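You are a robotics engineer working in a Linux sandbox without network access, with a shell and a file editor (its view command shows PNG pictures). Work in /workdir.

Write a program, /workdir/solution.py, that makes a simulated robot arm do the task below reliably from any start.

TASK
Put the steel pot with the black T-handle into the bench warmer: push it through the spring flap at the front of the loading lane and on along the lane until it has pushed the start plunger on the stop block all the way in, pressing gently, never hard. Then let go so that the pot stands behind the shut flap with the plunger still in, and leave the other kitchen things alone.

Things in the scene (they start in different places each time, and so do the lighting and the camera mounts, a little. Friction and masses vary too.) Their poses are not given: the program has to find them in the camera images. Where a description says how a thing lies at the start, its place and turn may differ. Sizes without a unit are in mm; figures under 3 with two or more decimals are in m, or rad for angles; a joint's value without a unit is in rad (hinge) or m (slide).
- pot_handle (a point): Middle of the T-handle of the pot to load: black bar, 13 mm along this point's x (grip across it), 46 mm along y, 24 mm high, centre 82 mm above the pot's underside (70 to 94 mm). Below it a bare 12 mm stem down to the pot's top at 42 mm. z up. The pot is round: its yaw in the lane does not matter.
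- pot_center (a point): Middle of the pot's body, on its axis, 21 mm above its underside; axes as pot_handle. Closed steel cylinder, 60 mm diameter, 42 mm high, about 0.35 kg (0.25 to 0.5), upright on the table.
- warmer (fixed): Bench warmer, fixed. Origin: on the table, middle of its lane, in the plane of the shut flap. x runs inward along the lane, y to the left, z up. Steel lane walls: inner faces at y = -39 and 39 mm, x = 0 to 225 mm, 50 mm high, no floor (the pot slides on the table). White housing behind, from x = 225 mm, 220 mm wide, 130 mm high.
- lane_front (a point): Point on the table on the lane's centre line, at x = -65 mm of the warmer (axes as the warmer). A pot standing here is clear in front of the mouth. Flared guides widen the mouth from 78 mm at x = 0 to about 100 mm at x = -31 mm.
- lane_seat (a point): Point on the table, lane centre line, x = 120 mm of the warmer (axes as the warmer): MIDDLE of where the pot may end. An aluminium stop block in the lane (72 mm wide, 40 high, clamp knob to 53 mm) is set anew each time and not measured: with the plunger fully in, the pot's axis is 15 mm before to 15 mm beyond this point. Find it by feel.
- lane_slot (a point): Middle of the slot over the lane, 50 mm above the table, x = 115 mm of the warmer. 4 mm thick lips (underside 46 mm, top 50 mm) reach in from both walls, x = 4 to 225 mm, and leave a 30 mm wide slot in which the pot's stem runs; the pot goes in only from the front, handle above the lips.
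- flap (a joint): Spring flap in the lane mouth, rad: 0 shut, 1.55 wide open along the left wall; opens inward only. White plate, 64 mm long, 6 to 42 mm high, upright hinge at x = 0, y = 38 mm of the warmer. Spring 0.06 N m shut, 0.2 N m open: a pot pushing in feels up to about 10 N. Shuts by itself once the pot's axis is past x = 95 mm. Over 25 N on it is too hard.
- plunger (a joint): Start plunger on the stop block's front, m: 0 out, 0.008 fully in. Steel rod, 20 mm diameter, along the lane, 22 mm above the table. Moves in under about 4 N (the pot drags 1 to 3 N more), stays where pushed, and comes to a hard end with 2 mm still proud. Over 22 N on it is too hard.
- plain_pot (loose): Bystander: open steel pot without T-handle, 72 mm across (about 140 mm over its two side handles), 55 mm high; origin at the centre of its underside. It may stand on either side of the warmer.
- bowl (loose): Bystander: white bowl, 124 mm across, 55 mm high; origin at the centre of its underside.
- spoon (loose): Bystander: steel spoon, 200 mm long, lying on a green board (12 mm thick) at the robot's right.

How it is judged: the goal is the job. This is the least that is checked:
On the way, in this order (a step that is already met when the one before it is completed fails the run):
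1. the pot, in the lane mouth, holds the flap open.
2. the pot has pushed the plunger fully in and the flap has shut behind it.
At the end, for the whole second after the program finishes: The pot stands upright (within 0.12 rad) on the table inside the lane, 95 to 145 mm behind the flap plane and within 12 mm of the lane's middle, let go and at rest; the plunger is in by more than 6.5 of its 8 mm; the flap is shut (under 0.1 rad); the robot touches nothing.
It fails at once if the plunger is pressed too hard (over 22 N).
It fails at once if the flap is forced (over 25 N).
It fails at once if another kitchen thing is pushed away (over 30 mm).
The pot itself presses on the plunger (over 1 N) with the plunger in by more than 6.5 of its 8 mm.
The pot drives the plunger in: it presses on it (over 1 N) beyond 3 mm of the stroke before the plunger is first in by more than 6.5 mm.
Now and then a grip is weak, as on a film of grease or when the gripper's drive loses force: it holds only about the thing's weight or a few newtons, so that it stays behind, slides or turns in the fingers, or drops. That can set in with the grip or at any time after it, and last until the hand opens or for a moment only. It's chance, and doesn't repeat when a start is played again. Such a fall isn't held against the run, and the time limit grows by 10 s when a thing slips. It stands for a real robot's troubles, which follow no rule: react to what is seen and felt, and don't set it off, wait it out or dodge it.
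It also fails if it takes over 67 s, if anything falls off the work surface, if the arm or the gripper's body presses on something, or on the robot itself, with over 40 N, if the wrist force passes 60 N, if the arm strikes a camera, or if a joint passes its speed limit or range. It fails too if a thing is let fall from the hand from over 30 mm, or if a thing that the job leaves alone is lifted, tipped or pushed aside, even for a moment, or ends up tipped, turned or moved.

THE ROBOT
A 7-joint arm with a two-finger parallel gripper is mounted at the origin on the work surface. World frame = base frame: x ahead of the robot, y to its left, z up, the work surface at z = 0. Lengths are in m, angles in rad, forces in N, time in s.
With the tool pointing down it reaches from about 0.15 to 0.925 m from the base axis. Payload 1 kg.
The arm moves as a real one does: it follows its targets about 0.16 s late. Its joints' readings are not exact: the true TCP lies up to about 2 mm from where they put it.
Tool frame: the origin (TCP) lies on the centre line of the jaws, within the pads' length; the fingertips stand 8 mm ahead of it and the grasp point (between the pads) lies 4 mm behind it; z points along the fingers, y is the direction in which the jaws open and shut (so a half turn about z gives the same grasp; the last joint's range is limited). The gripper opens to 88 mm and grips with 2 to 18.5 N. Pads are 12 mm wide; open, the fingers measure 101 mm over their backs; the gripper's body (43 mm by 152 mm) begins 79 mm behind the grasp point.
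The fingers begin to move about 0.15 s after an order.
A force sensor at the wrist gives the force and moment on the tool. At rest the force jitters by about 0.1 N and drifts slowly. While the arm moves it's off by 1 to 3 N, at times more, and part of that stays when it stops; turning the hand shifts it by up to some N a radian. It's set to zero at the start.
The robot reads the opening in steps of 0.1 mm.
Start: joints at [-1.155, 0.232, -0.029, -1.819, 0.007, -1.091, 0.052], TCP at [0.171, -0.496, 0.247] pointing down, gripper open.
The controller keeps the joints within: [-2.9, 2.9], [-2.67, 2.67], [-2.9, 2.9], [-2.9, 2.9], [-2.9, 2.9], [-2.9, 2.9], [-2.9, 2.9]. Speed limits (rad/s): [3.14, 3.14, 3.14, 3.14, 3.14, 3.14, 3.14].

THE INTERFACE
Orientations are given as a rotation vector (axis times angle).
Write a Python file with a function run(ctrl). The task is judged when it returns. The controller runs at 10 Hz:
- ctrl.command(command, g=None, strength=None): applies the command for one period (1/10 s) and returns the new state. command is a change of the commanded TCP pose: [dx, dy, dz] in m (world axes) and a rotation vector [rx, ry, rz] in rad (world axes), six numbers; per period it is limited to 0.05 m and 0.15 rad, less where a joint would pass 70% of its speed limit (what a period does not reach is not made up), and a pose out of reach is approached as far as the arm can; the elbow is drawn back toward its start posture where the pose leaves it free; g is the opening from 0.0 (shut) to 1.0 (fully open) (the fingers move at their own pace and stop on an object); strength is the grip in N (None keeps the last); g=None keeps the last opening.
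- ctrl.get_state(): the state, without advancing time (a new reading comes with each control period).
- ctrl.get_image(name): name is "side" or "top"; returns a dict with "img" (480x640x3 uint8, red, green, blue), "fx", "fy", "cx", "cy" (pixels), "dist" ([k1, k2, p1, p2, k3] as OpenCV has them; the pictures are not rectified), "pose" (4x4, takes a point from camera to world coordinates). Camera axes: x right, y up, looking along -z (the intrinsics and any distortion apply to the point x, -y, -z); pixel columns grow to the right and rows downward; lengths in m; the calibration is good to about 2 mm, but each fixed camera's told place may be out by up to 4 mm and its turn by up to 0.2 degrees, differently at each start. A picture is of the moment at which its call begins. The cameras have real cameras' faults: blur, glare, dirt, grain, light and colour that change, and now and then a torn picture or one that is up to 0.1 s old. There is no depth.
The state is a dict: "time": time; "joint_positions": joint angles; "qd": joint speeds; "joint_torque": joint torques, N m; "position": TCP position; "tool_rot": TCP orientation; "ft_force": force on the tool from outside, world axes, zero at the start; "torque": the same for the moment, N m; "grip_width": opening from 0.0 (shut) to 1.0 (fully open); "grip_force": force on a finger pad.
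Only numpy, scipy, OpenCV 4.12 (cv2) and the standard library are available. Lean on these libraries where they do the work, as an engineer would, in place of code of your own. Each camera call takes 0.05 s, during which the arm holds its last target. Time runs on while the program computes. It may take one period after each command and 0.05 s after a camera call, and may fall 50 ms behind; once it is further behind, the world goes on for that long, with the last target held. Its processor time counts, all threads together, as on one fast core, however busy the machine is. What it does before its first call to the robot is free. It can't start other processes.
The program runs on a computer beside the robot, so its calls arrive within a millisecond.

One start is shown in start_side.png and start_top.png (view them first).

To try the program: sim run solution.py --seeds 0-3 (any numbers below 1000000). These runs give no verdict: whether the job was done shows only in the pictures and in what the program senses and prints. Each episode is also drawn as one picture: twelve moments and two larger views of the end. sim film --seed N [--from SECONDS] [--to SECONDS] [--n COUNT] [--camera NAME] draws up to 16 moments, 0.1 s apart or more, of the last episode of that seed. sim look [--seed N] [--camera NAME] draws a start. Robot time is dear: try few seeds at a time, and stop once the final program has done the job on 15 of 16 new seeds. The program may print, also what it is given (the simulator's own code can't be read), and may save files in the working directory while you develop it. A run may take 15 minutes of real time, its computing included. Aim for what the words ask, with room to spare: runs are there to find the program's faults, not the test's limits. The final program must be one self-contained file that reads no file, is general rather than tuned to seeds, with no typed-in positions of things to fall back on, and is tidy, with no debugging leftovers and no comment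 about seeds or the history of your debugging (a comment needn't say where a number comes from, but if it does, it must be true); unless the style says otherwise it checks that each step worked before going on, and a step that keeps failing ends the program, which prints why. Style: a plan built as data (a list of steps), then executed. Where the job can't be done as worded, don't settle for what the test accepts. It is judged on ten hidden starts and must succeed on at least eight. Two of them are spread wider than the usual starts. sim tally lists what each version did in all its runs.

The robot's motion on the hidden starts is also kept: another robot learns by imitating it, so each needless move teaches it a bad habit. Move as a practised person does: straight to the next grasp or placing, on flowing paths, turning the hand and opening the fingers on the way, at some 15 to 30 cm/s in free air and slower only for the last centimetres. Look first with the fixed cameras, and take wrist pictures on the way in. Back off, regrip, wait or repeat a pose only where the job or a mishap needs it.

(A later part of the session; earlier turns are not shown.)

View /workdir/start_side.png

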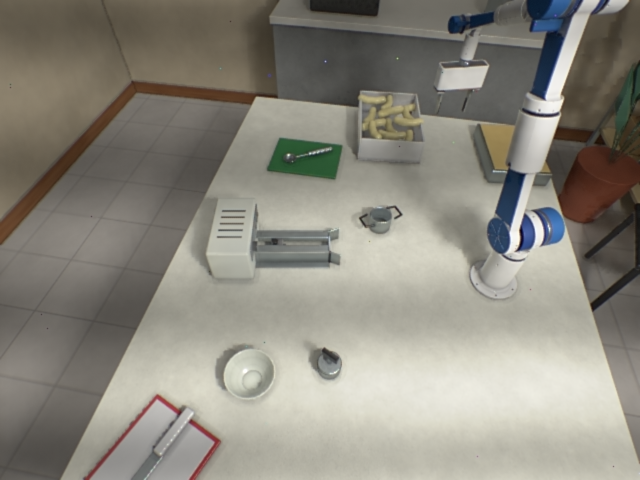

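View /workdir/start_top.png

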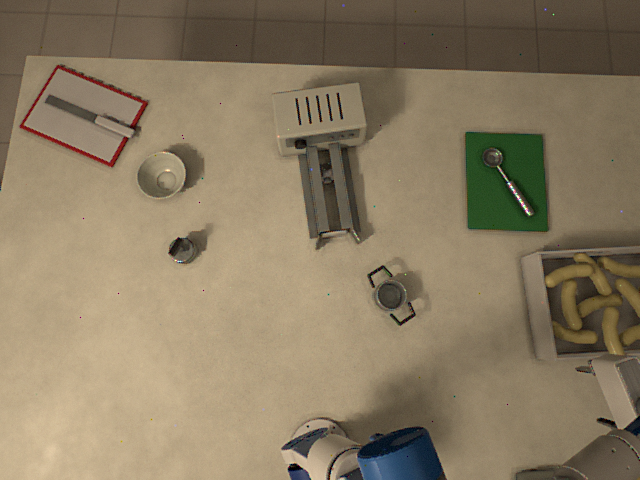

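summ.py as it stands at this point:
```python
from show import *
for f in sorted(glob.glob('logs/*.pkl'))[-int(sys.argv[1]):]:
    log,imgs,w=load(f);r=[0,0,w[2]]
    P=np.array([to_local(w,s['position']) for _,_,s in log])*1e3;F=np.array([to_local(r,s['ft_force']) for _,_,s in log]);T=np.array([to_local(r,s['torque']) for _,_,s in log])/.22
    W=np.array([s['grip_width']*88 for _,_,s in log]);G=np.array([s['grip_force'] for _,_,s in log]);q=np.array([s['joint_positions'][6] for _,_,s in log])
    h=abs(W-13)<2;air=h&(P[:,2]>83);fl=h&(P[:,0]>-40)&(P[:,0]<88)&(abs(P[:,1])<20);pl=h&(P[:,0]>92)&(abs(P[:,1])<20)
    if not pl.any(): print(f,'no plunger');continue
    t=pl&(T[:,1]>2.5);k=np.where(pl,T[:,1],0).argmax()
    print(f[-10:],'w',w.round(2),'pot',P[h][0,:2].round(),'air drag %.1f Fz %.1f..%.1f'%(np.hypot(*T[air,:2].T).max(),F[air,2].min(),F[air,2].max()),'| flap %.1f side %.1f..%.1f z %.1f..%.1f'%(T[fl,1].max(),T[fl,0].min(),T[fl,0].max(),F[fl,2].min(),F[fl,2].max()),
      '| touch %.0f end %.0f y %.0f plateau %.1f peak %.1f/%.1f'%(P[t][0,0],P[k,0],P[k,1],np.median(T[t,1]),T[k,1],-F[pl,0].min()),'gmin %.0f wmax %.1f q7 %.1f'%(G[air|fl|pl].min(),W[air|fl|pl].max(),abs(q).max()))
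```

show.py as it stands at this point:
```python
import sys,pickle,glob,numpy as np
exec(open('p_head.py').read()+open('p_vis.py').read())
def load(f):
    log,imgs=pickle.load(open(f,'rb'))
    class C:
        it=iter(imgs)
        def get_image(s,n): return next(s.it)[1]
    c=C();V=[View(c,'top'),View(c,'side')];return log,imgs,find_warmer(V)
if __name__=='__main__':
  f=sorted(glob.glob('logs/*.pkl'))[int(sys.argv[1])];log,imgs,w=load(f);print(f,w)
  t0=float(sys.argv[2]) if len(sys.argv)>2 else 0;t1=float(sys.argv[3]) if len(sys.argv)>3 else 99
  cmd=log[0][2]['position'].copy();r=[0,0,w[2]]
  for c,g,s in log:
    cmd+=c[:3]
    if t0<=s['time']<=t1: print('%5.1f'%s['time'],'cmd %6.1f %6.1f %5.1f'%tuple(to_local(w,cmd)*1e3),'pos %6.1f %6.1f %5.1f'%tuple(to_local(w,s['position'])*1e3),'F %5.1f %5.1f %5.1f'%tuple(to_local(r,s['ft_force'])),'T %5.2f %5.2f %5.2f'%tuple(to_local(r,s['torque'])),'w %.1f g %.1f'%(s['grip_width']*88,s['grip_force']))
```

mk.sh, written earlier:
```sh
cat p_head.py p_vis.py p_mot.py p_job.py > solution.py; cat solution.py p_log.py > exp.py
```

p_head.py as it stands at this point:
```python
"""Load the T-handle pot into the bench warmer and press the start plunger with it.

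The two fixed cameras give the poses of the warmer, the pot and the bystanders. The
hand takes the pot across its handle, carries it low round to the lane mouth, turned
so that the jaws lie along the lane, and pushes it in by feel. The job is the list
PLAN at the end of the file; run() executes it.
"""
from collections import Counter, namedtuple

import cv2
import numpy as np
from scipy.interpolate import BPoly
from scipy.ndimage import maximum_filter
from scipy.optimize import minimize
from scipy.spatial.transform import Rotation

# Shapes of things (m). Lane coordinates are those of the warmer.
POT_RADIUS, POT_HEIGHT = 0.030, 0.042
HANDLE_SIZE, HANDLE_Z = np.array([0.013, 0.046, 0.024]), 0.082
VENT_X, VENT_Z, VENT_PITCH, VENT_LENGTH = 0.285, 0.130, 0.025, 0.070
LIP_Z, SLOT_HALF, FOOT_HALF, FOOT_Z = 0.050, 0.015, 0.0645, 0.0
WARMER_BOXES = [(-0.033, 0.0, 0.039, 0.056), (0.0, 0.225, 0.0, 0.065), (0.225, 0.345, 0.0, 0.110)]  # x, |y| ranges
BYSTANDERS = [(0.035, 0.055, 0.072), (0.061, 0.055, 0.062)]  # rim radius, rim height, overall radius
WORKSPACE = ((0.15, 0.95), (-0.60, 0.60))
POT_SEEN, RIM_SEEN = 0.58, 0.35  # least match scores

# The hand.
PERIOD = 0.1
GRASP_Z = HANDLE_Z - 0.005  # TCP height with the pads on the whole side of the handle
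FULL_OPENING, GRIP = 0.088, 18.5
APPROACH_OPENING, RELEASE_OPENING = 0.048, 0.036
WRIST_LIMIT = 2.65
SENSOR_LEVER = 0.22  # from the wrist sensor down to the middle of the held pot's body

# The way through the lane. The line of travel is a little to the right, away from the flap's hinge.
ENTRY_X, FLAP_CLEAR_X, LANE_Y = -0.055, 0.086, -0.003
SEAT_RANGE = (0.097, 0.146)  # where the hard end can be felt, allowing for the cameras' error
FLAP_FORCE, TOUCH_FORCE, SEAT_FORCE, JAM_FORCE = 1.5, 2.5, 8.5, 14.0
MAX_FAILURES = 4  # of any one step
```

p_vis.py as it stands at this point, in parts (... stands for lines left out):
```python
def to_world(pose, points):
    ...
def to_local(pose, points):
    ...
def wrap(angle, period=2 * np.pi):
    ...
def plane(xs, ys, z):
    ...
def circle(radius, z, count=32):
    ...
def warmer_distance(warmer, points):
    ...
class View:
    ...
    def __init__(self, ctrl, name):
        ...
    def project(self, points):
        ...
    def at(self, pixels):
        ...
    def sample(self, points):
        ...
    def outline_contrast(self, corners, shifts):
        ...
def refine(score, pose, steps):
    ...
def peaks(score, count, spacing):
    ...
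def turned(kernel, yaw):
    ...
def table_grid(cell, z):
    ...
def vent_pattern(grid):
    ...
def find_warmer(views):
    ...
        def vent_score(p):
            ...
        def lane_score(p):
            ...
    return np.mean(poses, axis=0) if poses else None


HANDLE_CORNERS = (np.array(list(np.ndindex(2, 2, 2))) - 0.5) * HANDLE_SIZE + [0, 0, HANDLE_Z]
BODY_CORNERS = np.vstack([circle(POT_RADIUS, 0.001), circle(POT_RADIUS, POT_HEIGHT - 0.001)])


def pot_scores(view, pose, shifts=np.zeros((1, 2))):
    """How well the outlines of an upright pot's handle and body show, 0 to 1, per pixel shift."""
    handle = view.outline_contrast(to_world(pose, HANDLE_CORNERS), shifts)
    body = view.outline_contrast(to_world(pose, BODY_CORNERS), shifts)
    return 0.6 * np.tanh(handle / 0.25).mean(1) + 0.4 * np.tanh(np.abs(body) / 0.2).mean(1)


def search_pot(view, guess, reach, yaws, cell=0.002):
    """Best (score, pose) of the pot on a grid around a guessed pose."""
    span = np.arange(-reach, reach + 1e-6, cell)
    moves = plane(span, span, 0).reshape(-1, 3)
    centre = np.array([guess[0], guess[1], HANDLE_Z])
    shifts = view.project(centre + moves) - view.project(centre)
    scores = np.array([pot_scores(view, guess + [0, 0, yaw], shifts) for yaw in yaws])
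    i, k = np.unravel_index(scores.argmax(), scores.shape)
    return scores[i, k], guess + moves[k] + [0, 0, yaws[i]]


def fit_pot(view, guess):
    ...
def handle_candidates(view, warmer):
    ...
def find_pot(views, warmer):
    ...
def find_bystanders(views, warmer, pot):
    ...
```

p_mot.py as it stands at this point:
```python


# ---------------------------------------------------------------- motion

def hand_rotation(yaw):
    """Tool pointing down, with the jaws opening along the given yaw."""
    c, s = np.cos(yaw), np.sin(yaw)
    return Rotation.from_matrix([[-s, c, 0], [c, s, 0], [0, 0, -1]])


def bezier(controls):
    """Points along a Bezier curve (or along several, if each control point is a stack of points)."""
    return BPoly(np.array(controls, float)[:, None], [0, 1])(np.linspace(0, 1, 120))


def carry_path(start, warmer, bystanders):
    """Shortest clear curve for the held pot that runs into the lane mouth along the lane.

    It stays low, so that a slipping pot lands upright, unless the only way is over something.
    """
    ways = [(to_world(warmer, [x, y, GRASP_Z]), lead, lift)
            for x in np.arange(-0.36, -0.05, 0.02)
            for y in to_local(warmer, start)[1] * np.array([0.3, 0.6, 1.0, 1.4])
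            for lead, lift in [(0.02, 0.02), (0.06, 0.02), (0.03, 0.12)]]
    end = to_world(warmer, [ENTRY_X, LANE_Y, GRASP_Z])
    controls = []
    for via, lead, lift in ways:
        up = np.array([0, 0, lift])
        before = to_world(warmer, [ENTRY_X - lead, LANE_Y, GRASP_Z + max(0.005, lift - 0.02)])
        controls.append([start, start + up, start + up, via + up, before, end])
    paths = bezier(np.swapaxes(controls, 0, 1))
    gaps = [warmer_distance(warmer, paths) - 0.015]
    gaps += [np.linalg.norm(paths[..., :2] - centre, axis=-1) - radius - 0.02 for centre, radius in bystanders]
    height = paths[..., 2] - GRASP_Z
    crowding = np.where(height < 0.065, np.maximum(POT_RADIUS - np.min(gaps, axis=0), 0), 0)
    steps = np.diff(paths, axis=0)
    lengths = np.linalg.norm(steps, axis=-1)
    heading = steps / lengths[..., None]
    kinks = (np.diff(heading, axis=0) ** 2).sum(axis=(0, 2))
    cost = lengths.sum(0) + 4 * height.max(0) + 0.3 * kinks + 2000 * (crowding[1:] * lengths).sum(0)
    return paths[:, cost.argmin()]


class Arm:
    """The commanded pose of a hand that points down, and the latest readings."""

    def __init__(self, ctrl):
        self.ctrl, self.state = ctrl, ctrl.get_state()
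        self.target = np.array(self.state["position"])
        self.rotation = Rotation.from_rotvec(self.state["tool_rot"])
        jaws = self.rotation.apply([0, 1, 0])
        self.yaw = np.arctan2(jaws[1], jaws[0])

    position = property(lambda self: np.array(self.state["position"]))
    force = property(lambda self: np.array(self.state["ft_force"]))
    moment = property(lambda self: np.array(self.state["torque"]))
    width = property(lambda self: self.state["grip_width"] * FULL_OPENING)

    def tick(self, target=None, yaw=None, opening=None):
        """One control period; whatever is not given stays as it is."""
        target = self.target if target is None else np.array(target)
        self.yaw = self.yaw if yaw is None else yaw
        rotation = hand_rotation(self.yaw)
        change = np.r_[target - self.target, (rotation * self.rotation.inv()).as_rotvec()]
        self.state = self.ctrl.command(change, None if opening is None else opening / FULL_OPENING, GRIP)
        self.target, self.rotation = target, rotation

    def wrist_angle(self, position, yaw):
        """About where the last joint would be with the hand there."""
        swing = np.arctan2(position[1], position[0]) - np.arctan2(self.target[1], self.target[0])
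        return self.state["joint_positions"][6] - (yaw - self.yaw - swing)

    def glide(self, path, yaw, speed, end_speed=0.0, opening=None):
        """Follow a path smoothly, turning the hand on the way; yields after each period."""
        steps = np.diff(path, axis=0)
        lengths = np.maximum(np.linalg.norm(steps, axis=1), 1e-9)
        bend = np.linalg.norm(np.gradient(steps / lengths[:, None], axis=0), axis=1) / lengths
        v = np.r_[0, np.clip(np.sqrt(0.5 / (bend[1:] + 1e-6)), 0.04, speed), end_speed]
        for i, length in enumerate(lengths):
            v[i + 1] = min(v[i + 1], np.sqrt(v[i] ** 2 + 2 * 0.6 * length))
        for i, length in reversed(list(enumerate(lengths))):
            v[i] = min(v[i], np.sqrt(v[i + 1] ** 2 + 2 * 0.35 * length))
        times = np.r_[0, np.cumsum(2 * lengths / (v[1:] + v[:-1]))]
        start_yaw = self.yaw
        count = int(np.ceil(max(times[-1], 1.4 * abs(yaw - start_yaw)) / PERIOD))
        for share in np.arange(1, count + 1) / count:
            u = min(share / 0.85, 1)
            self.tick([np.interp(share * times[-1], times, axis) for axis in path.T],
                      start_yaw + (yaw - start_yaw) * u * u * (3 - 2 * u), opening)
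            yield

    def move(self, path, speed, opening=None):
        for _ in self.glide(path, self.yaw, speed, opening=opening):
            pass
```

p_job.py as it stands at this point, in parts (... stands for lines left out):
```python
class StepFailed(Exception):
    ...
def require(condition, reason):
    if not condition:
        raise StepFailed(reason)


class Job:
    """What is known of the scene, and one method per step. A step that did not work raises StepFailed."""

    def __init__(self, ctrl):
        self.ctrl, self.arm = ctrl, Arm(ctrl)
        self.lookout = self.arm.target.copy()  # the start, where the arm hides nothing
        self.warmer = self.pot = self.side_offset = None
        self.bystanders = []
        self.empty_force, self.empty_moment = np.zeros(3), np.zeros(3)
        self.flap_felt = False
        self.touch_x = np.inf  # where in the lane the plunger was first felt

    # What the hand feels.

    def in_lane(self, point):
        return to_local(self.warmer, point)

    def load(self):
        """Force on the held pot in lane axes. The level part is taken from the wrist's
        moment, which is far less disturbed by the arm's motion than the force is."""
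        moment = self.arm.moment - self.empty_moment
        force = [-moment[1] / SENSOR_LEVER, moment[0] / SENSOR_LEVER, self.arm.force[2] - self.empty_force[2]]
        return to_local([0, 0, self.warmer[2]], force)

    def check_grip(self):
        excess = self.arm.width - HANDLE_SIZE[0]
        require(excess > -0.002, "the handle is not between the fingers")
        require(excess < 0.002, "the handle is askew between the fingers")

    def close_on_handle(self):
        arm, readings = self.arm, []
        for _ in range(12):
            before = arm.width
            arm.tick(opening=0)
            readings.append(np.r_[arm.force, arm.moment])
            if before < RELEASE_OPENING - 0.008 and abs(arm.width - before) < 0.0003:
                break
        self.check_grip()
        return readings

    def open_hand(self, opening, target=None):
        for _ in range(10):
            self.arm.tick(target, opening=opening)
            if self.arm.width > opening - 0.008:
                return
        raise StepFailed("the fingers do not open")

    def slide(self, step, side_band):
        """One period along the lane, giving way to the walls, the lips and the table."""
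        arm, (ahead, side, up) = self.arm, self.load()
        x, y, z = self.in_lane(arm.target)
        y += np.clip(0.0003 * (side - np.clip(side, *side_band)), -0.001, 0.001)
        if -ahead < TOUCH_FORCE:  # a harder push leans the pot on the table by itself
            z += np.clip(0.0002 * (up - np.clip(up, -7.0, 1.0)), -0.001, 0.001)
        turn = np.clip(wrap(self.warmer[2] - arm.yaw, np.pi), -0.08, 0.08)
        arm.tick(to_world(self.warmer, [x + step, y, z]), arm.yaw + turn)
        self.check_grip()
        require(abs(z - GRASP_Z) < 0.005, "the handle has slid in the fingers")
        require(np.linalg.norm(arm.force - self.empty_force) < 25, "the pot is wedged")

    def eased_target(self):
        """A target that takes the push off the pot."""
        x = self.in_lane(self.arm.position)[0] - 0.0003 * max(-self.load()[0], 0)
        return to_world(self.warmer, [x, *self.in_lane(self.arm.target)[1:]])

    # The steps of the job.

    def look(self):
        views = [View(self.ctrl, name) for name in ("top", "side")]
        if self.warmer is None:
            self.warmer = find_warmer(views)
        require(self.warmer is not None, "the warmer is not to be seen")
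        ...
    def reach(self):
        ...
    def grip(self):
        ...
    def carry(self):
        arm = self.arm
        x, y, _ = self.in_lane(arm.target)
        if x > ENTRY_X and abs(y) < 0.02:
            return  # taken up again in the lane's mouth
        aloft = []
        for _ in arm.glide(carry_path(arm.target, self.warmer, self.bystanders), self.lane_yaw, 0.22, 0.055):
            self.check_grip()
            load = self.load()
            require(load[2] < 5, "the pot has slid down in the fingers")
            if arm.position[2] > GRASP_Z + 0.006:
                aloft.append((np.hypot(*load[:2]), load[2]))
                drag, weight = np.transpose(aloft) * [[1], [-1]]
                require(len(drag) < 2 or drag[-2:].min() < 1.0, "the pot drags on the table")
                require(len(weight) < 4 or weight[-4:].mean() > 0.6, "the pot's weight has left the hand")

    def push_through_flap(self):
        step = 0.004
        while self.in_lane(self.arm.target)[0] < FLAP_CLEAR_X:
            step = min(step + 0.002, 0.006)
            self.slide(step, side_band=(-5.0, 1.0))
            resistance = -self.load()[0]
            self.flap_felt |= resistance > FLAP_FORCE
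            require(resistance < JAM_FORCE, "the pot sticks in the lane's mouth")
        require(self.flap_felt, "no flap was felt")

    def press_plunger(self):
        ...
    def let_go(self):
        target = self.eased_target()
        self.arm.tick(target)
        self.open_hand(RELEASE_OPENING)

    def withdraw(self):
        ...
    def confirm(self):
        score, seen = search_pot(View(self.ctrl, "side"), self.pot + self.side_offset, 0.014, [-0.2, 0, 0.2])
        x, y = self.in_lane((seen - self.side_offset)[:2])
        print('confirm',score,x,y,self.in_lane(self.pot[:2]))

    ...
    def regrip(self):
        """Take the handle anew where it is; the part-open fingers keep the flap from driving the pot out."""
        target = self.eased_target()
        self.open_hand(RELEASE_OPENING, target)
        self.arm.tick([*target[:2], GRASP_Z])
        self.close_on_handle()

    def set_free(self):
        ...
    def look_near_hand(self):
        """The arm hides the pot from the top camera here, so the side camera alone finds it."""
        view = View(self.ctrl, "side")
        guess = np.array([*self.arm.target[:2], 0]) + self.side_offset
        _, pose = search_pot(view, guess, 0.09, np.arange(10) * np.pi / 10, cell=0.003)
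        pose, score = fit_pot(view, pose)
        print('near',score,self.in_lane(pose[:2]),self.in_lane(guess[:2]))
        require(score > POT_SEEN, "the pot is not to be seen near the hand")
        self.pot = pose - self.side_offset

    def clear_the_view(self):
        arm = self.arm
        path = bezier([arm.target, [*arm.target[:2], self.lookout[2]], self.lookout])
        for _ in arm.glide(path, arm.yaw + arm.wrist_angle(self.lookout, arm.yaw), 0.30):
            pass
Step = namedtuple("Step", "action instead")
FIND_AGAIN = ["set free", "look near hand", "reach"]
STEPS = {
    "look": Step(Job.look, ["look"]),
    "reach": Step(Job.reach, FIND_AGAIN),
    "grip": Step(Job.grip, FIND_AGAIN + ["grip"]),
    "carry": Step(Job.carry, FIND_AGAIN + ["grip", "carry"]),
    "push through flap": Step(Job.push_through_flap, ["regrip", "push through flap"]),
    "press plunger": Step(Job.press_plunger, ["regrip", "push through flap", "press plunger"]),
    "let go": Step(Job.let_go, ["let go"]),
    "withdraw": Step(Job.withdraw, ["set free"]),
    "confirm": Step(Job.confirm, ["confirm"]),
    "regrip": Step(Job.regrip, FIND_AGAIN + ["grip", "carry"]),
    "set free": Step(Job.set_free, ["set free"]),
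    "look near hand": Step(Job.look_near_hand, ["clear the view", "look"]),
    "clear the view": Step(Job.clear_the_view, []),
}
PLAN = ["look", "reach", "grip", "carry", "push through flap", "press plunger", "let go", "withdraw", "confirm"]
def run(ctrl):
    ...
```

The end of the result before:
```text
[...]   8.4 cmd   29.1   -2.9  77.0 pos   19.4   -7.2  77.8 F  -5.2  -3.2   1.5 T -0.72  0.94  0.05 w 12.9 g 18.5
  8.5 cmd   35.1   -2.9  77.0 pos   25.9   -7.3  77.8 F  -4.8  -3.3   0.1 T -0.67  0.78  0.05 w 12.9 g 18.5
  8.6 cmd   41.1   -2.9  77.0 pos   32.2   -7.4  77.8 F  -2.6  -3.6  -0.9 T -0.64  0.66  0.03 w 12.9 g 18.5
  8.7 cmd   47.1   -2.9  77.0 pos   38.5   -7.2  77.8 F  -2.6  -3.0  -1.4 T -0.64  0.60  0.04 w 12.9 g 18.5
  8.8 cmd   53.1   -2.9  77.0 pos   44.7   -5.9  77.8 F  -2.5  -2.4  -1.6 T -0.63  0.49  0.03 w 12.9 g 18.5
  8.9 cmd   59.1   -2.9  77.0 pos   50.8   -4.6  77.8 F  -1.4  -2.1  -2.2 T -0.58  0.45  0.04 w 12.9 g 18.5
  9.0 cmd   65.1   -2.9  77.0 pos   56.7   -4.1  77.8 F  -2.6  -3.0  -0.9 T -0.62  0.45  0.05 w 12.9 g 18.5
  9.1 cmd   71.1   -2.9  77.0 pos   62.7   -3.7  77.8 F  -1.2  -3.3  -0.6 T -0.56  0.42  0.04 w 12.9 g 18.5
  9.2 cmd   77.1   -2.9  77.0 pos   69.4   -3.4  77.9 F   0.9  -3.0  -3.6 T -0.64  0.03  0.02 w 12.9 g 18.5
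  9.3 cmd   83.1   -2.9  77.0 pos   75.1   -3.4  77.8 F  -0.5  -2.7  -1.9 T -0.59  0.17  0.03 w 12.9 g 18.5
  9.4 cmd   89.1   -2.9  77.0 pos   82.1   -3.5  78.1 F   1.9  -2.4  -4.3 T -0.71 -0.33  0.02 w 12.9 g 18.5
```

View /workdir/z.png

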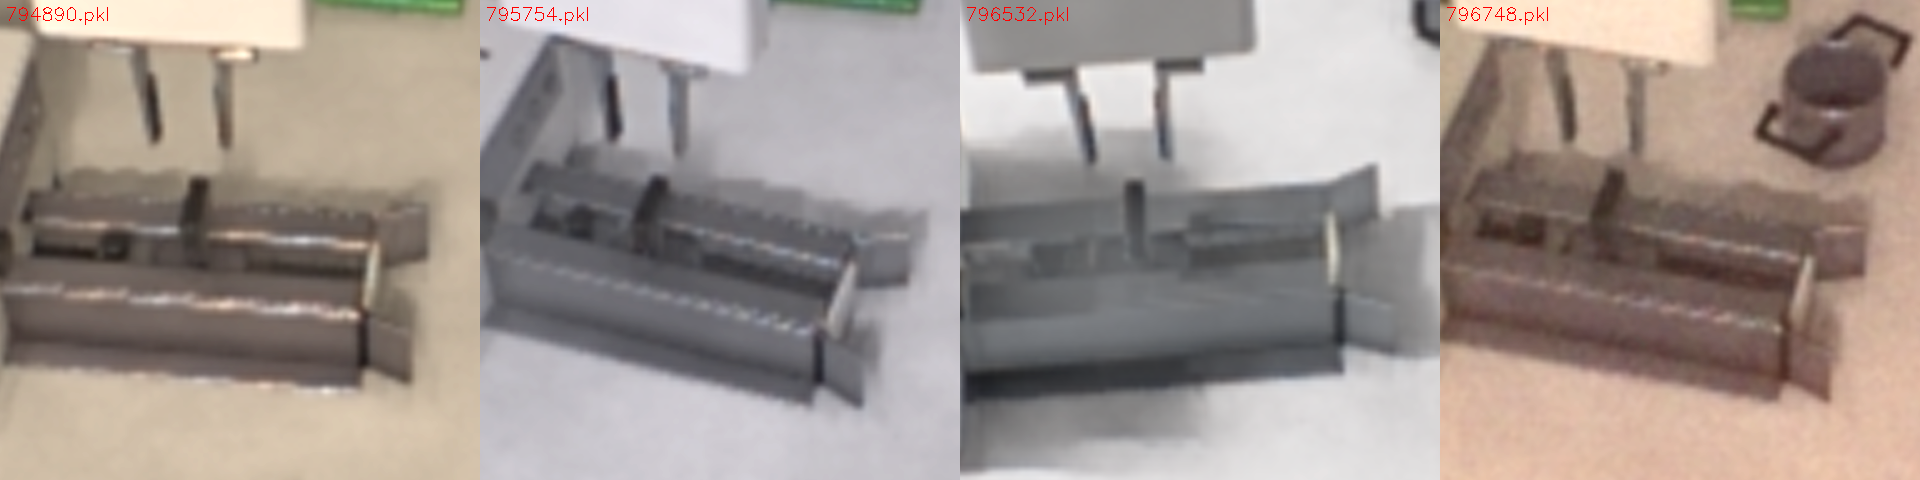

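```bash
cd /workdir; python3 - <<'E'
def sub(f,*prs):
    s=open(f).read()
    for a,b in prs:
        assert a in s,a
        s=s.replace(a,b)
    open(f,'w').write(s)
sub('p_head.py',("POT_SEEN, RIM_SEEN = 0.58, 0.35","POT_SEEN, HANDLE_SEEN, RIM_SEEN = 0.56, 0.35, 0.35"),
("SEAT_RANGE =","SKIM_Z = GRASP_Z + 0.0013  # the pot's front edge would bind on the table under a push\nSEAT_RANGE ="),
("1.5, 2.5, 8.5, 14.0","1.2, 2.5, 8.0, 14.0"),("WRIST_LIMIT = 2.65","WRIST_LIMIT = 2.55"))
sub('p_vis.py',("def pot_scores(view, pose, shifts=np.zeros((1, 2))):","def pot_scores(view, pose, shifts=np.zeros((1, 2)), body_hidden=False):"),
('''    handle = view.outline_contrast(to_world(pose, HANDLE_CORNERS), shifts)
    body = view.outline_contrast(to_world(pose, BODY_CORNERS), shifts)
    return 0.6 * np.tanh(handle / 0.25).mean(1) + 0.4 * np.tanh(np.abs(body) / 0.2).mean(1)
''','''    handle = np.tanh(view.outline_contrast(to_world(pose, HANDLE_CORNERS), shifts) / 0.25).mean(1)
    if body_hidden:
        return handle
    body = np.tanh(np.abs(view.outline_contrast(to_world(pose, BODY_CORNERS), shifts)) / 0.2).mean(1)
    return 0.6 * handle + 0.4 * body
'''),
('''def search_pot(view, guess, reach, yaws, cell=0.002):
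    """Best (score, pose) of the pot on a grid around a guessed pose."""
    span = np.arange(-reach, reach + 1e-6, cell)
    moves = plane(span, span, 0).reshape(-1, 3)
''','''def search_pot(view, guess, reach, yaws, cell=0.002, body_hidden=False):
    """Best (score, pose) of the pot on a grid that reaches so far along a guessed pose's x and y."""
    xs, ys = (np.arange(-r, r + 1e-6, cell) for r in np.broadcast_to(reach, 2))
    moves = to_world([0, 0, guess[2]], plane(xs, ys, 0).reshape(-1, 3))
'''),("guess + [0, 0, yaw], shifts)","guess + [0, 0, yaw], shifts, body_hidden)"))
sub('p_mot.py',("[ENTRY_X, LANE_Y, GRASP_Z]","[ENTRY_X, LANE_Y, SKIM_Z]"))
sub('p_job.py',('''        if -ahead < TOUCH_FORCE:  # a harder push leans the pot on the table by itself
            z += np.clip(0.0002 * (up - np.clip(up, -7.0, 1.0)), -0.001, 0.001)
''','''        z += np.clip(0.0001 * (up - np.clip(up, -7.0, 0.5)), -0.0005, 0.0005)
'''),("(ahead, side, up)","(_, side, up)"),("abs(z - GRASP_Z) < 0.005","abs(z - SKIM_Z) < 0.004"),
('''        target = self.eased_target()
        self.arm.tick(target)
''','''        self.arm.tick(self.eased_target() - [0, 0, SKIM_Z - GRASP_Z])
'''),
("[*target[:2], GRASP_Z])\n        self.close_on_handle()","[*target[:2], GRASP_Z])\n        self.close_on_handle()"),
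('''        step = 0.004
''','''        step = 0.002
        self.arm.target
'''),("        self.arm.target\n",""),("step = 0.002","step = 0.004"),
('''        score, seen = search_pot(View(self.ctrl, "side"), self.pot + self.side_offset, 0.014, [-0.2, 0, 0.2])
        x, y = self.in_lane((seen - self.side_offset)[:2])
        print('confirm',score,x,y,self.in_lane(self.pot[:2]))
''','''        score, pose = self.find_in_lane(View(self.ctrl, "side"))
        print('confirm',score,self.in_lane(pose[:2]),self.in_lane(self.pot[:2]))
        require(score > HANDLE_SEEN and np.linalg.norm((pose - self.pot)[:2]) < 0.015,
                "the pot is not seen where it was left")
'''),
('''    # The steps of the job.
''','''    def find_in_lane(self, view):
        """(score, pose) of the pot along the lane, where the side camera sees only its handle."""
        middle = np.array([*to_world(self.warmer, [0.06, 0]), self.warmer[2]]) + self.side_offset
        score, pose = search_pot(view, middle, (0.09, 0.010), np.arange(-5, 5) * np.pi / 10, body_hidden=True)
        return score, pose - self.side_offset

    # The steps of the job.
'''),
('''        print('near',score,self.in_lane(pose[:2]),self.in_lane(guess[:2]))
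        require(score > POT_SEEN, "the pot is not to be seen near the hand")
        self.pot = pose - self.side_offset
''','''        print('near',score,self.in_lane(pose[:2]),self.in_lane(guess[:2]))
        pose, seen = pose - self.side_offset, score > POT_SEEN
        x, y, _ = self.in_lane(self.arm.target)
        if not seen and x > ENTRY_X and abs(y) < 0.02:
            score, pose = self.find_in_lane(view)
            seen = score > HANDLE_SEEN
        require(seen, "the pot is not to be seen near the hand")
        self.pot = pose
'''),("drag[-2:].min() < 1.0","drag[-2:].min() < 1.1"),
("    # What the hand feels.","    # Sensing and small moves that the steps share."),
("self.warmer = self.pot = self.side_offset = None","self.warmer = self.pot = self.side_offset = self.lane_yaw = None"))
E
sh mk.sh; sim run exp.py --seeds 5-10 | grep -v drawn; python3 summ.py 6
```

```text
seed 5: ran (11.82 s, 0.37 s of it while the program computed)
  peaks (forces smoothed over 0.04 s; joint_speed as a share of its limit): {'wrist_N': 9.71, 'joint_speed': 0.45}
  printed:
    confirm 0.8285882 [ 0.106 -0.004] [ 0.10726528 -0.00403867]
    The pot stands in the warmer with the plunger pressed in.
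seed 6: ran (12.84 s, 0.49 s of it while the program computed)
  peaks (forces smoothed over 0.04 s; joint_speed as a share of its limit): {'wrist_N': 9.72, 'joint_speed': 0.4}
  printed:
    confirm 0.69895273 [ 0.136 -0.004] [ 0.13531439 -0.00433082]
    The pot stands in the warmer with the plunger pressed in.
seed 7: ran (13.94 s, 0.39 s of it while the program computed)
  peaks (forces smoothed over 0.04 s; joint_speed as a share of its limit): {'wrist_N': 12.21, 'joint_speed': 0.21}
  printed:
    confirm 0.6265589 [ 0.114 -0.004] [ 0.11379457 -0.0034753 ]
    The pot stands in the warmer with the plunger pressed in.
seed 8: ran (12.82 s, 0.37 s of it while the program computed)
  peaks (forces smoothed over 0.04 s; joint_speed as a share of its limit): {'wrist_N': 11.56, 'joint_speed': 0.57}
  printed:
    confirm 0.8655741 [ 0.132 -0.006] [ 0.13186743 -0.00345246]
    The pot stands in the warmer with the plunger pressed in.
seed 9: ran (11.46 s, 0.31 s of it while the program computed)
  peaks (forces smoothed over 0.04 s; joint_speed as a share of its limit): {'wrist_N': 10.15, 'joint_speed': 0.36}
  printed:
    confirm 0.7628549 [0.126 0.008] [ 0.12333868 -0.00420787]
    The pot stands in the warmer with the plunger pressed in.
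seed 10: ran (13.3 s, 0.35 s of it while the program computed)
  peaks (forces smoothed over 0.04 s; joint_speed as a share of its limit): {'wrist_N': 11.3, 'joint_speed': 0.25}
  printed:
    confirm 0.5939676 [ 0.122 -0.002] [ 0.12173344 -0.00366095]
    The pot stands in the warmer with the plunger pressed in.
6 run
854012.pkl w [ 0.5   0.1  -0.08] pot [ -24. -209.] air drag 0.6 Fz -4.4..-2.2 | flap 4.4 side -3.9..0.1 z -4.2..-2.3 | touch 98 end 107 y -4 plateau 5.8 peak 9.4/9.5 gmin 18 wmax 13.0 q7 2.3
856581.pkl w [ 0.53  0.04 -0.11] pot [-42. 311.] air drag 0.5 Fz -3.6..-1.4 | flap 4.3 side -3.9..0.2 z -3.8..-1.3 | touch 105 end 114 y -3 plateau 5.7 peak 10.8/11.2 gmin 18 wmax 12.9 q7 1.9
856873.pkl w [0.54 0.03 0.12] pot [-192. -323.] air drag 0.4 Fz -4.1..-0.7 | flap 4.0 side -3.5..0.2 z -4.0..0.0 | touch 122 end 132 y -3 plateau 5.3 peak 10.2/10.7 gmin 18 wmax 12.9 q7 2.1
858544.pkl w [ 0.51 -0.01 -0.05] pot [ -35. -304.] air drag 4.7 Fz -3.3..-1.0 | flap 5.0 side -4.2..0.3 z -3.1..6.8 | touch 125 end 135 y -4 plateau 7.0 peak 9.7/9.9 gmin 18 wmax 13.2 q7 1.7
865290.pkl w [ 0.54 -0.1   0.12] pot [-169. -110.] air drag 0.4 Fz -5.8..-3.5 | flap 5.6 side -4.4..0.2 z -5.5..-3.3 | touch 115 end 123 y -4 plateau 6.2 peak 9.5/10.2 gmin 18 wmax 13.0 q7 1.4
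868396.pkl w [ 0.5   0.01 -0.14] pot [-78. 221.] air drag 0.6 Fz -6.0..-4.0 | flap 4.5 side -4.0..0.2 z -5.7..-3.5 | touch 113 end 122 y -4 plateau 6.4 peak 10.6/11.2 gmin 18 wmax 13.0 q7 1.9
```

```bash
cd /workdir; python3 show.py -3 3 20; python3 show.py -1 8.5 11.5
```

```text
logs/1799223858544.pkl [ 0.51142128 -0.00623964 -0.05088495]
  3.1 cmd  -35.1 -303.8  77.0 pos  -35.0 -304.3  79.9 F   0.7   0.0  -0.1 T -0.01 -0.01 -0.01 w 48.0 g 0.0
  3.2 cmd  -35.1 -303.8  77.0 pos  -34.9 -304.4  78.6 F   0.5  -0.1   0.3 T -0.02 -0.01 -0.02 w 43.9 g 0.0
  3.3 cmd  -35.1 -303.8  77.0 pos  -34.9 -304.4  78.3 F   0.4  -0.4   0.0 T -0.02 -0.00 -0.02 w 27.8 g 0.0
  3.4 cmd  -35.1 -303.8  77.0 pos  -34.8 -304.4  78.0 F   2.7  -1.3  -0.7 T -0.14 -0.27 -0.02 w 12.9 g 18.5
  3.5 cmd  -35.1 -303.8  77.0 pos  -34.9 -304.4  78.0 F   1.0  -0.8   1.1 T -0.03 -0.06  0.01 w 12.9 g 18.5
  3.6 cmd  -35.1 -303.7  80.0 pos  -35.2 -304.2  78.0 F   1.0  -1.0   1.2 T -0.08 -0.11 -0.01 w 12.9 g 18.5
  3.7 cmd  -35.6 -301.4  85.7 pos  -36.3 -303.3  78.2 F  -0.2  -0.5  -3.2 T -0.01 -0.01  0.01 w 12.9 g 18.5
  3.8 cmd  -37.4 -293.1  89.8 pos  -36.7 -302.1  82.1 F   0.4  -0.3  -2.6 T -0.05 -0.05  0.00 w 12.9 g 18.5
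  3.9 cmd  -40.7 -278.3  92.2 pos  -37.8 -297.3  87.5 F   0.6  -0.4  -2.7 T -0.09 -0.01  0.02 w 12.9 g 18.5
  4.0 cmd  -45.2 -257.9  93.6 pos  -40.4 -284.8  91.1 F  -0.2  -0.4  -2.2 T -0.06  0.00  0.01 w 12.9 g 18.5
  4.1 cmd  -50.0 -236.5  94.1 pos  -43.7 -266.6  93.2 F   0.1  -1.8  -3.2 T -0.04 -0.01 -0.00 w 12.9 g 18.5
  4.2 cmd  -54.8 -215.1  94.1 pos  -48.0 -245.8  94.3 F   1.7   1.3  -2.2 T -0.02 -0.01 -0.00 w 12.9 g 18.5
  4.3 cmd  -59.4 -193.7  93.7 pos  -52.6 -224.6  94.7 F   0.3   0.8  -1.7 T -0.02 -0.03 -0.01 w 12.9 g 18.5
  4.4 cmd  -64.1 -172.3  93.2 pos  -57.3 -203.2  94.6 F   0.3   1.1  -2.9 T -0.02 -0.00  0.01 w 12.9 g 18.5
  4.5 cmd  -68.5 -150.8  92.4 pos  -62.0 -181.8  94.2 F   0.9  -0.9  -3.1 T -0.01 -0.01 -0.01 w 12.9 g 18.5
  4.6 cmd  -72.8 -129.3  91.5 pos  -66.5 -160.4  93.6 F  -0.2  -1.2  -2.4 T -0.00  0.00 -0.00 w 12.9 g 18.5
  4.7 cmd  -76.7 -107.8  90.3 pos  -70.9 -139.0  92.8 F  -0.4  -0.6  -1.0 T -0.02  0.00  0.00 w 12.9 g 18.5
  4.8 cmd  -80.1  -86.1  88.9 pos  -74.9 -117.6  91.7 F   1.5  -0.6  -2.2 T -0.01 -0.00  0.01 w 12.9 g 18.5
  4.9 cmd  -82.7  -64.4  87.2 pos  -78.6  -96.1  90.4 F   1.5   0.2  -3.3 T  0.00  0.02  0.02 w 12.9 g 18.5
  5.0 cmd  -83.6  -44.3  85.3 pos  -81.6  -74.6  88.9 F   1.2  -0.7  -3.1 T -0.00  0.03  0.01 w 12.9 g 18.5
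  5.1 cmd  -82.3  -27.6  83.4 pos  -83.2  -54.2  87.2 F   0.5  -0.7  -3.0 T  0.01  0.03 -0.01 w 12.9 g 18.5
  5.2 cmd  -78.2  -15.1  81.6 pos  -82.8  -36.4  85.9 F  -0.4  -0.1  -3.2 T  0.03  0.03  0.01 w 12.9 g 18.5
  5.3 cmd  -71.4   -7.3  80.0 pos  -81.3  -22.2  84.1 F  -0.3   0.5  -2.8 T  0.05  0.08  0.01 w 12.9 g 18.5
  5.4 cmd  -62.1   -3.6  78.9 pos  -75.4  -12.0  82.2 F   0.4  -0.4  -3.1 T  0.03  0.04  0.01 w 12.9 g 18.5
  5.5 cmd  -54.9   -3.0  78.3 pos  -66.1   -5.3  80.7 F   1.5  -0.8  -0.3 T  0.02  0.07  0.02 w 12.9 g 18.5
  5.6 cmd  -48.9   -3.0  78.3 pos  -57.4   -3.7  80.7 F  -0.6  -0.1   6.0 T  0.03  0.36  0.00 w 12.9 g 18.5
  5.7 cmd  -42.9   -3.0  78.8 pos  -50.4   -3.6  80.7 F  -2.0   0.4   7.1 T  0.05  0.43  0.00 w 12.9 g 18.5
  5.8 cmd  -36.9   -3.0  79.3 pos  -44.5   -3.6  80.7 F  -2.0  -0.6   4.7 T  0.05  0.39  0.02 w 12.9 g 18.5
  5.9 cmd  -30.9   -3.0  79.7 pos  -38.9   -3.5  80.7 F  -0.3  -0.6   3.4 T  0.04  0.32 -0.01 w 12.9 g 18.5
  6.0 cmd  -24.9   -3.0  80.0 pos  -33.6   -3.6  80.7 F  -3.2   0.9   5.8 T  0.06  0.62  0.00 w 12.9 g 18.5
  6.1 cmd  -18.9   -3.0  80.5 pos  -28.6   -3.6  80.7 F  -4.1  -0.6   6.8 T  0.08  0.67  0.02 w 12.9 g 18.5
  6.2 cmd  -12.9   -3.0  81.0 pos  -23.6   -3.9  80.8 F  -5.6  -0.2   6.1 T  0.00  0.94  0.02 w 12.9 g 18.5
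  6.3 cmd   -6.9   -3.0  81.5 pos  -18.4   -4.3  80.8 F  -4.5  -0.7   5.1 T -0.11  0.94  0.02 w 12.9 g 18.5
  6.4 cmd   -0.9   -3.0  81.9 pos  -12.4   -4.7  80.9 F  -4.5  -1.3   1.6 T -0.27  0.87  0.02 w 12.9 g 18.5
  6.5 cmd    5.1   -3.0  82.0 pos   -6.9   -5.4  81.0 F  -5.4  -2.2   1.3 T -0.54  1.10  0.05 w 12.9 g 18.5
  6.6 cmd   11.1   -3.0  82.1 pos   -0.8   -6.1  81.0 F  -4.5  -3.8  -0.6 T -0.64  0.91  0.02 w 12.9 g 18.5
  6.7 cmd   17.1   -3.0  82.1 pos    5.5   -6.4  81.0 F  -3.4  -3.4  -1.3 T -0.69  0.77  0.02 w 12.9 g 18.5
  6.8 cmd   23.1   -3.0  82.1 pos   11.6   -6.8  81.1 F  -3.3  -4.5  -0.4 T -0.92  0.81  0.06 w 12.9 g 18.5
  6.9 cmd   29.1   -3.0  82.1 pos   18.0   -6.9  81.1 F  -2.8  -4.9  -2.5 T -0.89  0.62  0.03 w 12.9 g 18.5
  7.0 cmd   35.1   -3.0  82.1 pos   24.7   -6.5  81.3 F  -2.5  -4.2  -2.2 T -0.86  0.51  0.02 w 12.9 g 18.5
  7.1 cmd   41.1   -3.0  82.1 pos   31.9   -5.2  82.0 F  -2.2  -3.4  -2.5 T -0.80  0.38  0.02 w 12.9 g 18.5
  7.2 cmd   47.1   -3.0  82.1 pos   38.7   -4.2  82.6 F  -0.9  -3.5  -2.9 T -0.74  0.30  0.02 w 12.9 g 18.5
  7.3 cmd   53.1   -3.0  82.1 pos   44.7   -3.8  82.8 F  -1.1  -3.6  -2.0 T -0.78  0.31  0.03 w 12.9 g 18.5
  7.4 cmd   59.1   -3.0  82.1 pos   50.7   -3.6  82.9 F  -1.2  -2.9  -2.2 T -0.75  0.27  0.03 w 12.9 g 18.5
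  7.5 cmd   65.1   -3.0  82.1 pos   56.8   -3.3  82.9 F  -0.4  -3.7  -3.1 T -0.71  0.24  0.04 w 12.9 g 18.5
  7.6 cmd   71.1   -3.0  82.1 pos   63.1   -3.1  83.0 F  -0.7  -3.9  -2.3 T -0.71 -0.04  0.00 w 12.9 g 18.5
  7.7 cmd   77.1   -3.0  82.1 pos   69.6   -3.1  83.4 F   0.6  -2.7  -2.6 T -0.68 -0.01  0.03 w 12.9 g 18.5
  7.8 cmd   83.1   -3.0  82.1 pos   76.1   -3.0  83.5 F   1.7  -3.6  -2.3 T -0.74 -0.36  0.01 w 12.9 g 18.5
  7.9 cmd   89.1   -3.0  82.1 pos   83.0   -2.9  83.9 F   3.6  -3.1  -1.5 T -0.66 -0.78  0.03 w 12.9 g 18.5
  8.0 cmd   92.1   -3.0  82.1 pos   86.0   -1.3  82.8 F  -0.1  -0.1  -3.1 T  0.01  0.02  0.01 w 12.9 g 18.5
  8.1 cmd   95.1   -3.0  82.1 pos   89.8   -1.2  82.3 F   0.1  -0.7  -2.8 T  0.02  0.01  0.00 w 12.9 g 18.5
  8.2 cmd   98.1   -3.0  82.1 pos   93.3   -1.0  82.5 F  -0.1  -0.2  -2.2 T  0.01 -0.01  0.01 w 12.9 g 18.5
  8.3 cmd  101.1   -3.0  82.1 pos   96.5   -1.5  82.7 F  -0.3  -0.3  -3.0 T  0.01 -0.01 -0.01 w 12.9 g 18.5
  8.4 cmd  104.1   -3.0  82.1 pos   99.6   -2.2  82.8 F  -0.2  -0.2  -2.9 T  0.01 -0.01 -0.01 w 12.9 g 18.5
  8.5 cmd  107.1   -3.0  82.1 pos  102.7   -2.6  82.8 F   0.2   0.1  -2.6 T -0.01 -0.00  0.01 w 12.9 g 18.5
  8.6 cmd  110.1   -3.0  82.1 pos  105.7   -2.8  82.8 F  -0.1  -0.2  -2.3 T  0.02  0.02 -0.00 w 12.9 g 18.5
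  8.7 cmd  113.1   -3.0  82.1 pos  108.7   -3.0  82.8 F  -0.2  -0.2  -1.8 T  0.01  0.01 -0.01 w 12.9 g 18.5
  8.8 cmd  116.1   -3.0  82.1 pos  111.7   -3.0  82.8 F   0.3   0.1  -2.5 T -0.01  0.00  0.01 w 12.9 g 18.5
  8.9 cmd  119.1   -3.0  82.1 pos  114.7   -3.1  82.8 F  -0.7  -0.1  -2.4 T -0.01 -0.00  0.00 w 12.9 g 18.5
  9.0 cmd  122.1   -3.0  82.1 pos  117.8   -3.3  82.8 F   0.4   0.1  -2.4 T  0.00 -0.00 -0.00 w 12.9 g 18.5
  9.1 cmd  125.1   -3.0  82.1 pos  120.8   -3.4  82.8 F   0.5  -0.0  -2.7 T  0.00 -0.00  0.00 w 12.9 g 18.5
  9.2 cmd  128.1   -3.0  82.1 pos  123.8   -3.5  82.8 F   0.0  -0.5  -2.3 T -0.01  0.01  0.00 w 12.9 g 18.5
  9.3 cmd  131.1   -3.0  82.1 pos  125.0   -3.5  82.2 F  -3.0  -0.5  -2.1 T  0.01  0.76  0.01 w 12.9 g 18.5
  9.4 cmd  132.3   -3.0  82.1 pos  126.4   -3.7  81.3 F  -4.2  -0.6  -2.5 T -0.00  1.07  0.02 w 12.9 g 18.5
  9.5 cmd  133.5   -3.0  82.1 pos  128.9   -3.6  81.3 F  -4.3  -0.2  -3.7 T  0.00  1.08 -0.00 w 12.9 g 18.5
  9.6 cmd  134.7   -3.0  82.1 pos  131.0   -3.7  81.5 F  -4.1  -0.1  -3.3 T  0.02  1.09 -0.01 w 12.9 g 18.5
  9.7 cmd  135.9   -3.0  82.1 pos  133.0   -3.7  82.0 F  -4.5  -0.2  -3.5 T  0.00  1.08  0.01 w 12.9 g 18.5
  9.8 cmd  137.1   -3.0  82.1 pos  133.6   -3.8  82.2 F  -6.8  -0.1  -1.2 T  0.05  1.59  0.00 w 12.9 g 18.6
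  9.9 cmd  138.3   -3.0  82.1 pos  134.1   -3.9  82.1 F  -7.6   0.4  -1.6 T  0.05  1.70  0.00 w 13.0 g 18.6
 10.0 cmd  139.5   -3.0  82.1 pos  134.7   -4.1  81.9 F  -8.2   0.3  -1.5 T  0.05  1.82  0.00 w 13.0 g 18.7
 10.1 cmd  139.5   -3.0  82.1 pos  135.3   -4.3  81.8 F  -9.9   0.5   0.8 T  0.07  2.14 -0.01 w 13.1 g 18.8
 10.2 cmd  132.4   -3.0  80.8 pos  135.6   -4.5  82.0 F  -9.5   0.5   1.4 T  0.12  2.11  0.00 w 13.2 g 18.8
 10.3 cmd  132.4   -3.0  80.8 pos  134.5   -4.6  81.5 F  -6.5   0.3   0.1 T  0.12  1.53  0.01 w 13.0 g 18.6
 10.4 cmd  132.4   -3.0  80.8 pos  136.0   -4.6  82.1 F  -0.7  -0.3  -1.5 T -0.01  0.08  0.02 w 17.0 g 0.4
 10.5 cmd  132.4   -3.0  80.8 pos  136.7   -4.8  83.2 F  -0.0   0.2  -0.1 T -0.01  0.01 -0.00 w 31.7 g 0.0
 10.6 cmd  132.4   -3.0  83.8 pos  136.6   -4.3  83.7 F   0.0  -0.5   0.2 T  0.00  0.01  0.01 w 35.5 g 0.0
 10.7 cmd  132.4   -3.0  92.7 pos  135.0   -3.9  85.2 F  -0.2  -0.9  -0.3 T  0.03  0.00  0.01 w 35.9 g 0.0
 10.8 cmd  132.4   -3.0 107.5 pos  132.5   -3.8  90.6 F   0.1  -0.9  -0.8 T  0.00  0.00  0.01 w 36.0 g 0.0
 10.9 cmd  132.4   -3.0 123.1 pos  131.9   -3.6 102.2 F   0.0  -0.5   0.9 T -0.01  0.00  0.01 w 36.0 g 0.0
 11.0 cmd  132.4   -3.0 135.2 pos  132.7   -3.5 117.1 F   0.1   0.1   0.3 T  0.00 -0.00  0.01 w 36.0 g 0.0
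 11.1 cmd  132.4   -3.0 143.9 pos  133.1   -3.5 130.4 F  -0.5   0.2   0.8 T  0.00  0.00  0.01 w 36.0 g 0.0
 11.2 cmd  132.4   -3.0 149.1 pos  133.0   -3.4 140.4 F   0.8  -0.6  -0.1 T  0.00  0.00 -0.01 w 36.0 g 0.0
 11.3 cmd  132.4   -3.0 150.8 pos  132.8   -3.4 146.8 F  -0.4  -0.5   0.7 T  0.01  0.01 -0.00 w 36.0 g 0.0
 11.4 cmd  132.4   -3.0 150.8 pos  132.7   -3.3 149.9 F  -0.3  -0.0   0.3 T -0.00  0.01  0.00 w 36.0 g 0.0
logs/1799223868396.pkl [ 0.49775616  0.01493931 -0.138196  ]
  8.6 cmd   71.1   -2.9  78.3 pos   63.0   -3.1  79.2 F  -1.0  -2.9  -4.8 T -0.64  0.18  0.02 w 12.9 g 18.3
  8.7 cmd   77.1   -2.9  78.3 pos   69.7   -3.2  79.6 F  -0.7  -3.0  -3.5 T -0.66  0.01  0.03 w 12.9 g 18.2
  8.8 cmd   83.1   -2.9  78.3 pos   75.8   -3.3  79.5 F   0.8  -3.6  -5.5 T -0.73 -0.35  0.02 w 12.9 g 18.4
  8.8 cmd   89.1   -2.9  78.3 pos   82.4   -3.6  79.9 F   1.4  -2.9  -5.7 T -0.72 -0.60  0.00 w 12.9 g 18.5
  8.9 cmd   92.1   -2.9  78.3 pos   86.6   -1.0  79.3 F  -0.7   0.0  -5.2 T  0.04 -0.01 -0.01 w 12.9 g 18.5
  9.1 cmd   95.1   -2.9  78.3 pos   89.9   -0.2  78.6 F  -0.1   0.4  -4.7 T  0.04  0.03  0.01 w 12.9 g 18.5
  9.2 cmd   98.1   -2.9  78.3 pos   93.2   -1.1  78.7 F   0.1   0.7  -4.2 T  0.01 -0.01 -0.00 w 12.9 g 18.5
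  9.2 cmd  101.1   -2.9  78.3 pos   96.5   -2.0  78.9 F   0.1  -0.3  -4.3 T  0.00 -0.01  0.01 w 12.9 g 18.5
  9.3 cmd  104.1   -2.9  78.3 pos   99.6   -2.8  79.0 F   0.0  -0.3  -5.3 T  0.00  0.01  0.01 w 12.9 g 18.5
  9.4 cmd  107.1   -2.9  78.3 pos  102.7   -3.5  79.0 F  -0.1  -0.3  -5.1 T -0.00  0.01 -0.00 w 12.9 g 18.5
  9.6 cmd  110.1   -2.9  78.3 pos  105.7   -3.6  79.0 F  -0.7   0.4  -4.8 T  0.01  0.00  0.00 w 12.9 g 18.5
  9.7 cmd  113.1   -2.9  78.3 pos  108.8   -3.5  79.0 F  -0.4   0.8  -4.8 T  0.01 -0.00  0.00 w 12.9 g 18.5
  9.8 cmd  116.1   -2.9  78.3 pos  111.8   -3.4  79.0 F  -0.0  -0.2  -4.4 T  0.00 -0.00 -0.01 w 12.9 g 18.5
  9.8 cmd  119.1   -2.9  78.3 pos  112.6   -3.5  78.2 F  -4.4   0.2  -3.6 T  0.02  0.86  0.00 w 12.9 g 18.5
  9.9 cmd  120.3   -2.9  78.3 pos  114.6   -3.6  77.9 F  -5.4   0.1  -3.0 T  0.01  1.12 -0.01 w 12.9 g 18.6
 10.1 cmd  121.5   -2.9  78.3 pos  117.2   -3.6  77.9 F  -5.5  -0.1  -4.1 T  0.00  1.10 -0.01 w 12.9 g 18.6
 10.2 cmd  122.7   -2.9  78.3 pos  119.2   -3.6  77.9 F  -4.7  -0.3  -4.5 T -0.01  1.06 -0.00 w 12.9 g 18.6
 10.2 cmd  123.9   -2.9  78.3 pos  120.7   -3.6  78.0 F  -5.5  -0.5  -4.2 T -0.00  1.23 -0.02 w 12.9 g 18.6
 10.3 cmd  125.1   -2.9  78.3 pos  121.0   -3.6  78.0 F  -7.6  -0.0  -2.8 T -0.01  1.63 -0.03 w 12.9 g 18.6
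 10.4 cmd  126.3   -2.9  78.3 pos  121.3   -3.6  78.1 F  -9.2  -0.2  -1.0 T  0.00  2.02 -0.02 w 12.9 g 18.7
 10.6 cmd  126.3   -2.9  78.3 pos  121.7   -3.7  78.3 F -10.9   0.0   1.1 T  0.00  2.32 -0.05 w 13.0 g 18.8
 10.7 cmd  118.6   -2.9  77.0 pos  121.8   -3.7  78.3 F -11.2   0.1   2.1 T  0.00  2.34 -0.03 w 13.0 g 18.8
 10.8 cmd  118.6   -2.9  77.0 pos  121.0   -3.8  77.9 F  -7.5  -0.4   1.1 T  0.04  1.57 -0.01 w 12.9 g 18.6
 10.8 cmd  118.6   -2.9  77.0 pos  122.5   -3.8  78.4 F  -0.8  -0.1  -1.1 T -0.01  0.14 -0.00 w 16.9 g 0.6
 10.9 cmd  118.6   -2.9  77.0 pos  123.5   -3.6  79.6 F   0.1   0.5  -0.3 T -0.00  0.01 -0.00 w 31.7 g 0.0
 11.1 cmd  118.6   -2.9  80.0 pos  123.3   -3.4  80.0 F  -0.2   0.0  -0.0 T  0.00 -0.01 -0.00 w 35.5 g 0.0
 11.2 cmd  118.6   -2.9  88.9 pos  121.4   -3.3  81.4 F   0.3  -0.2   0.1 T -0.01  0.01 -0.01 w 35.9 g 0.0
 11.2 cmd  118.6   -2.9 103.7 pos  118.9   -3.4  86.9 F   0.2   0.2  -0.5 T -0.01  0.00 -0.01 w 36.0 g 0.0
 11.3 cmd  118.6   -2.9 119.3 pos  118.2   -3.3  98.4 F  -0.1  -0.2   0.9 T  0.00  0.01  0.00 w 36.0 g 0.0
 11.4 cmd  118.6   -2.9 131.4 pos  118.9   -3.1 113.2 F   0.2   0.3  -1.0 T -0.02  0.01  0.00 w 36.0 g 0.0
```

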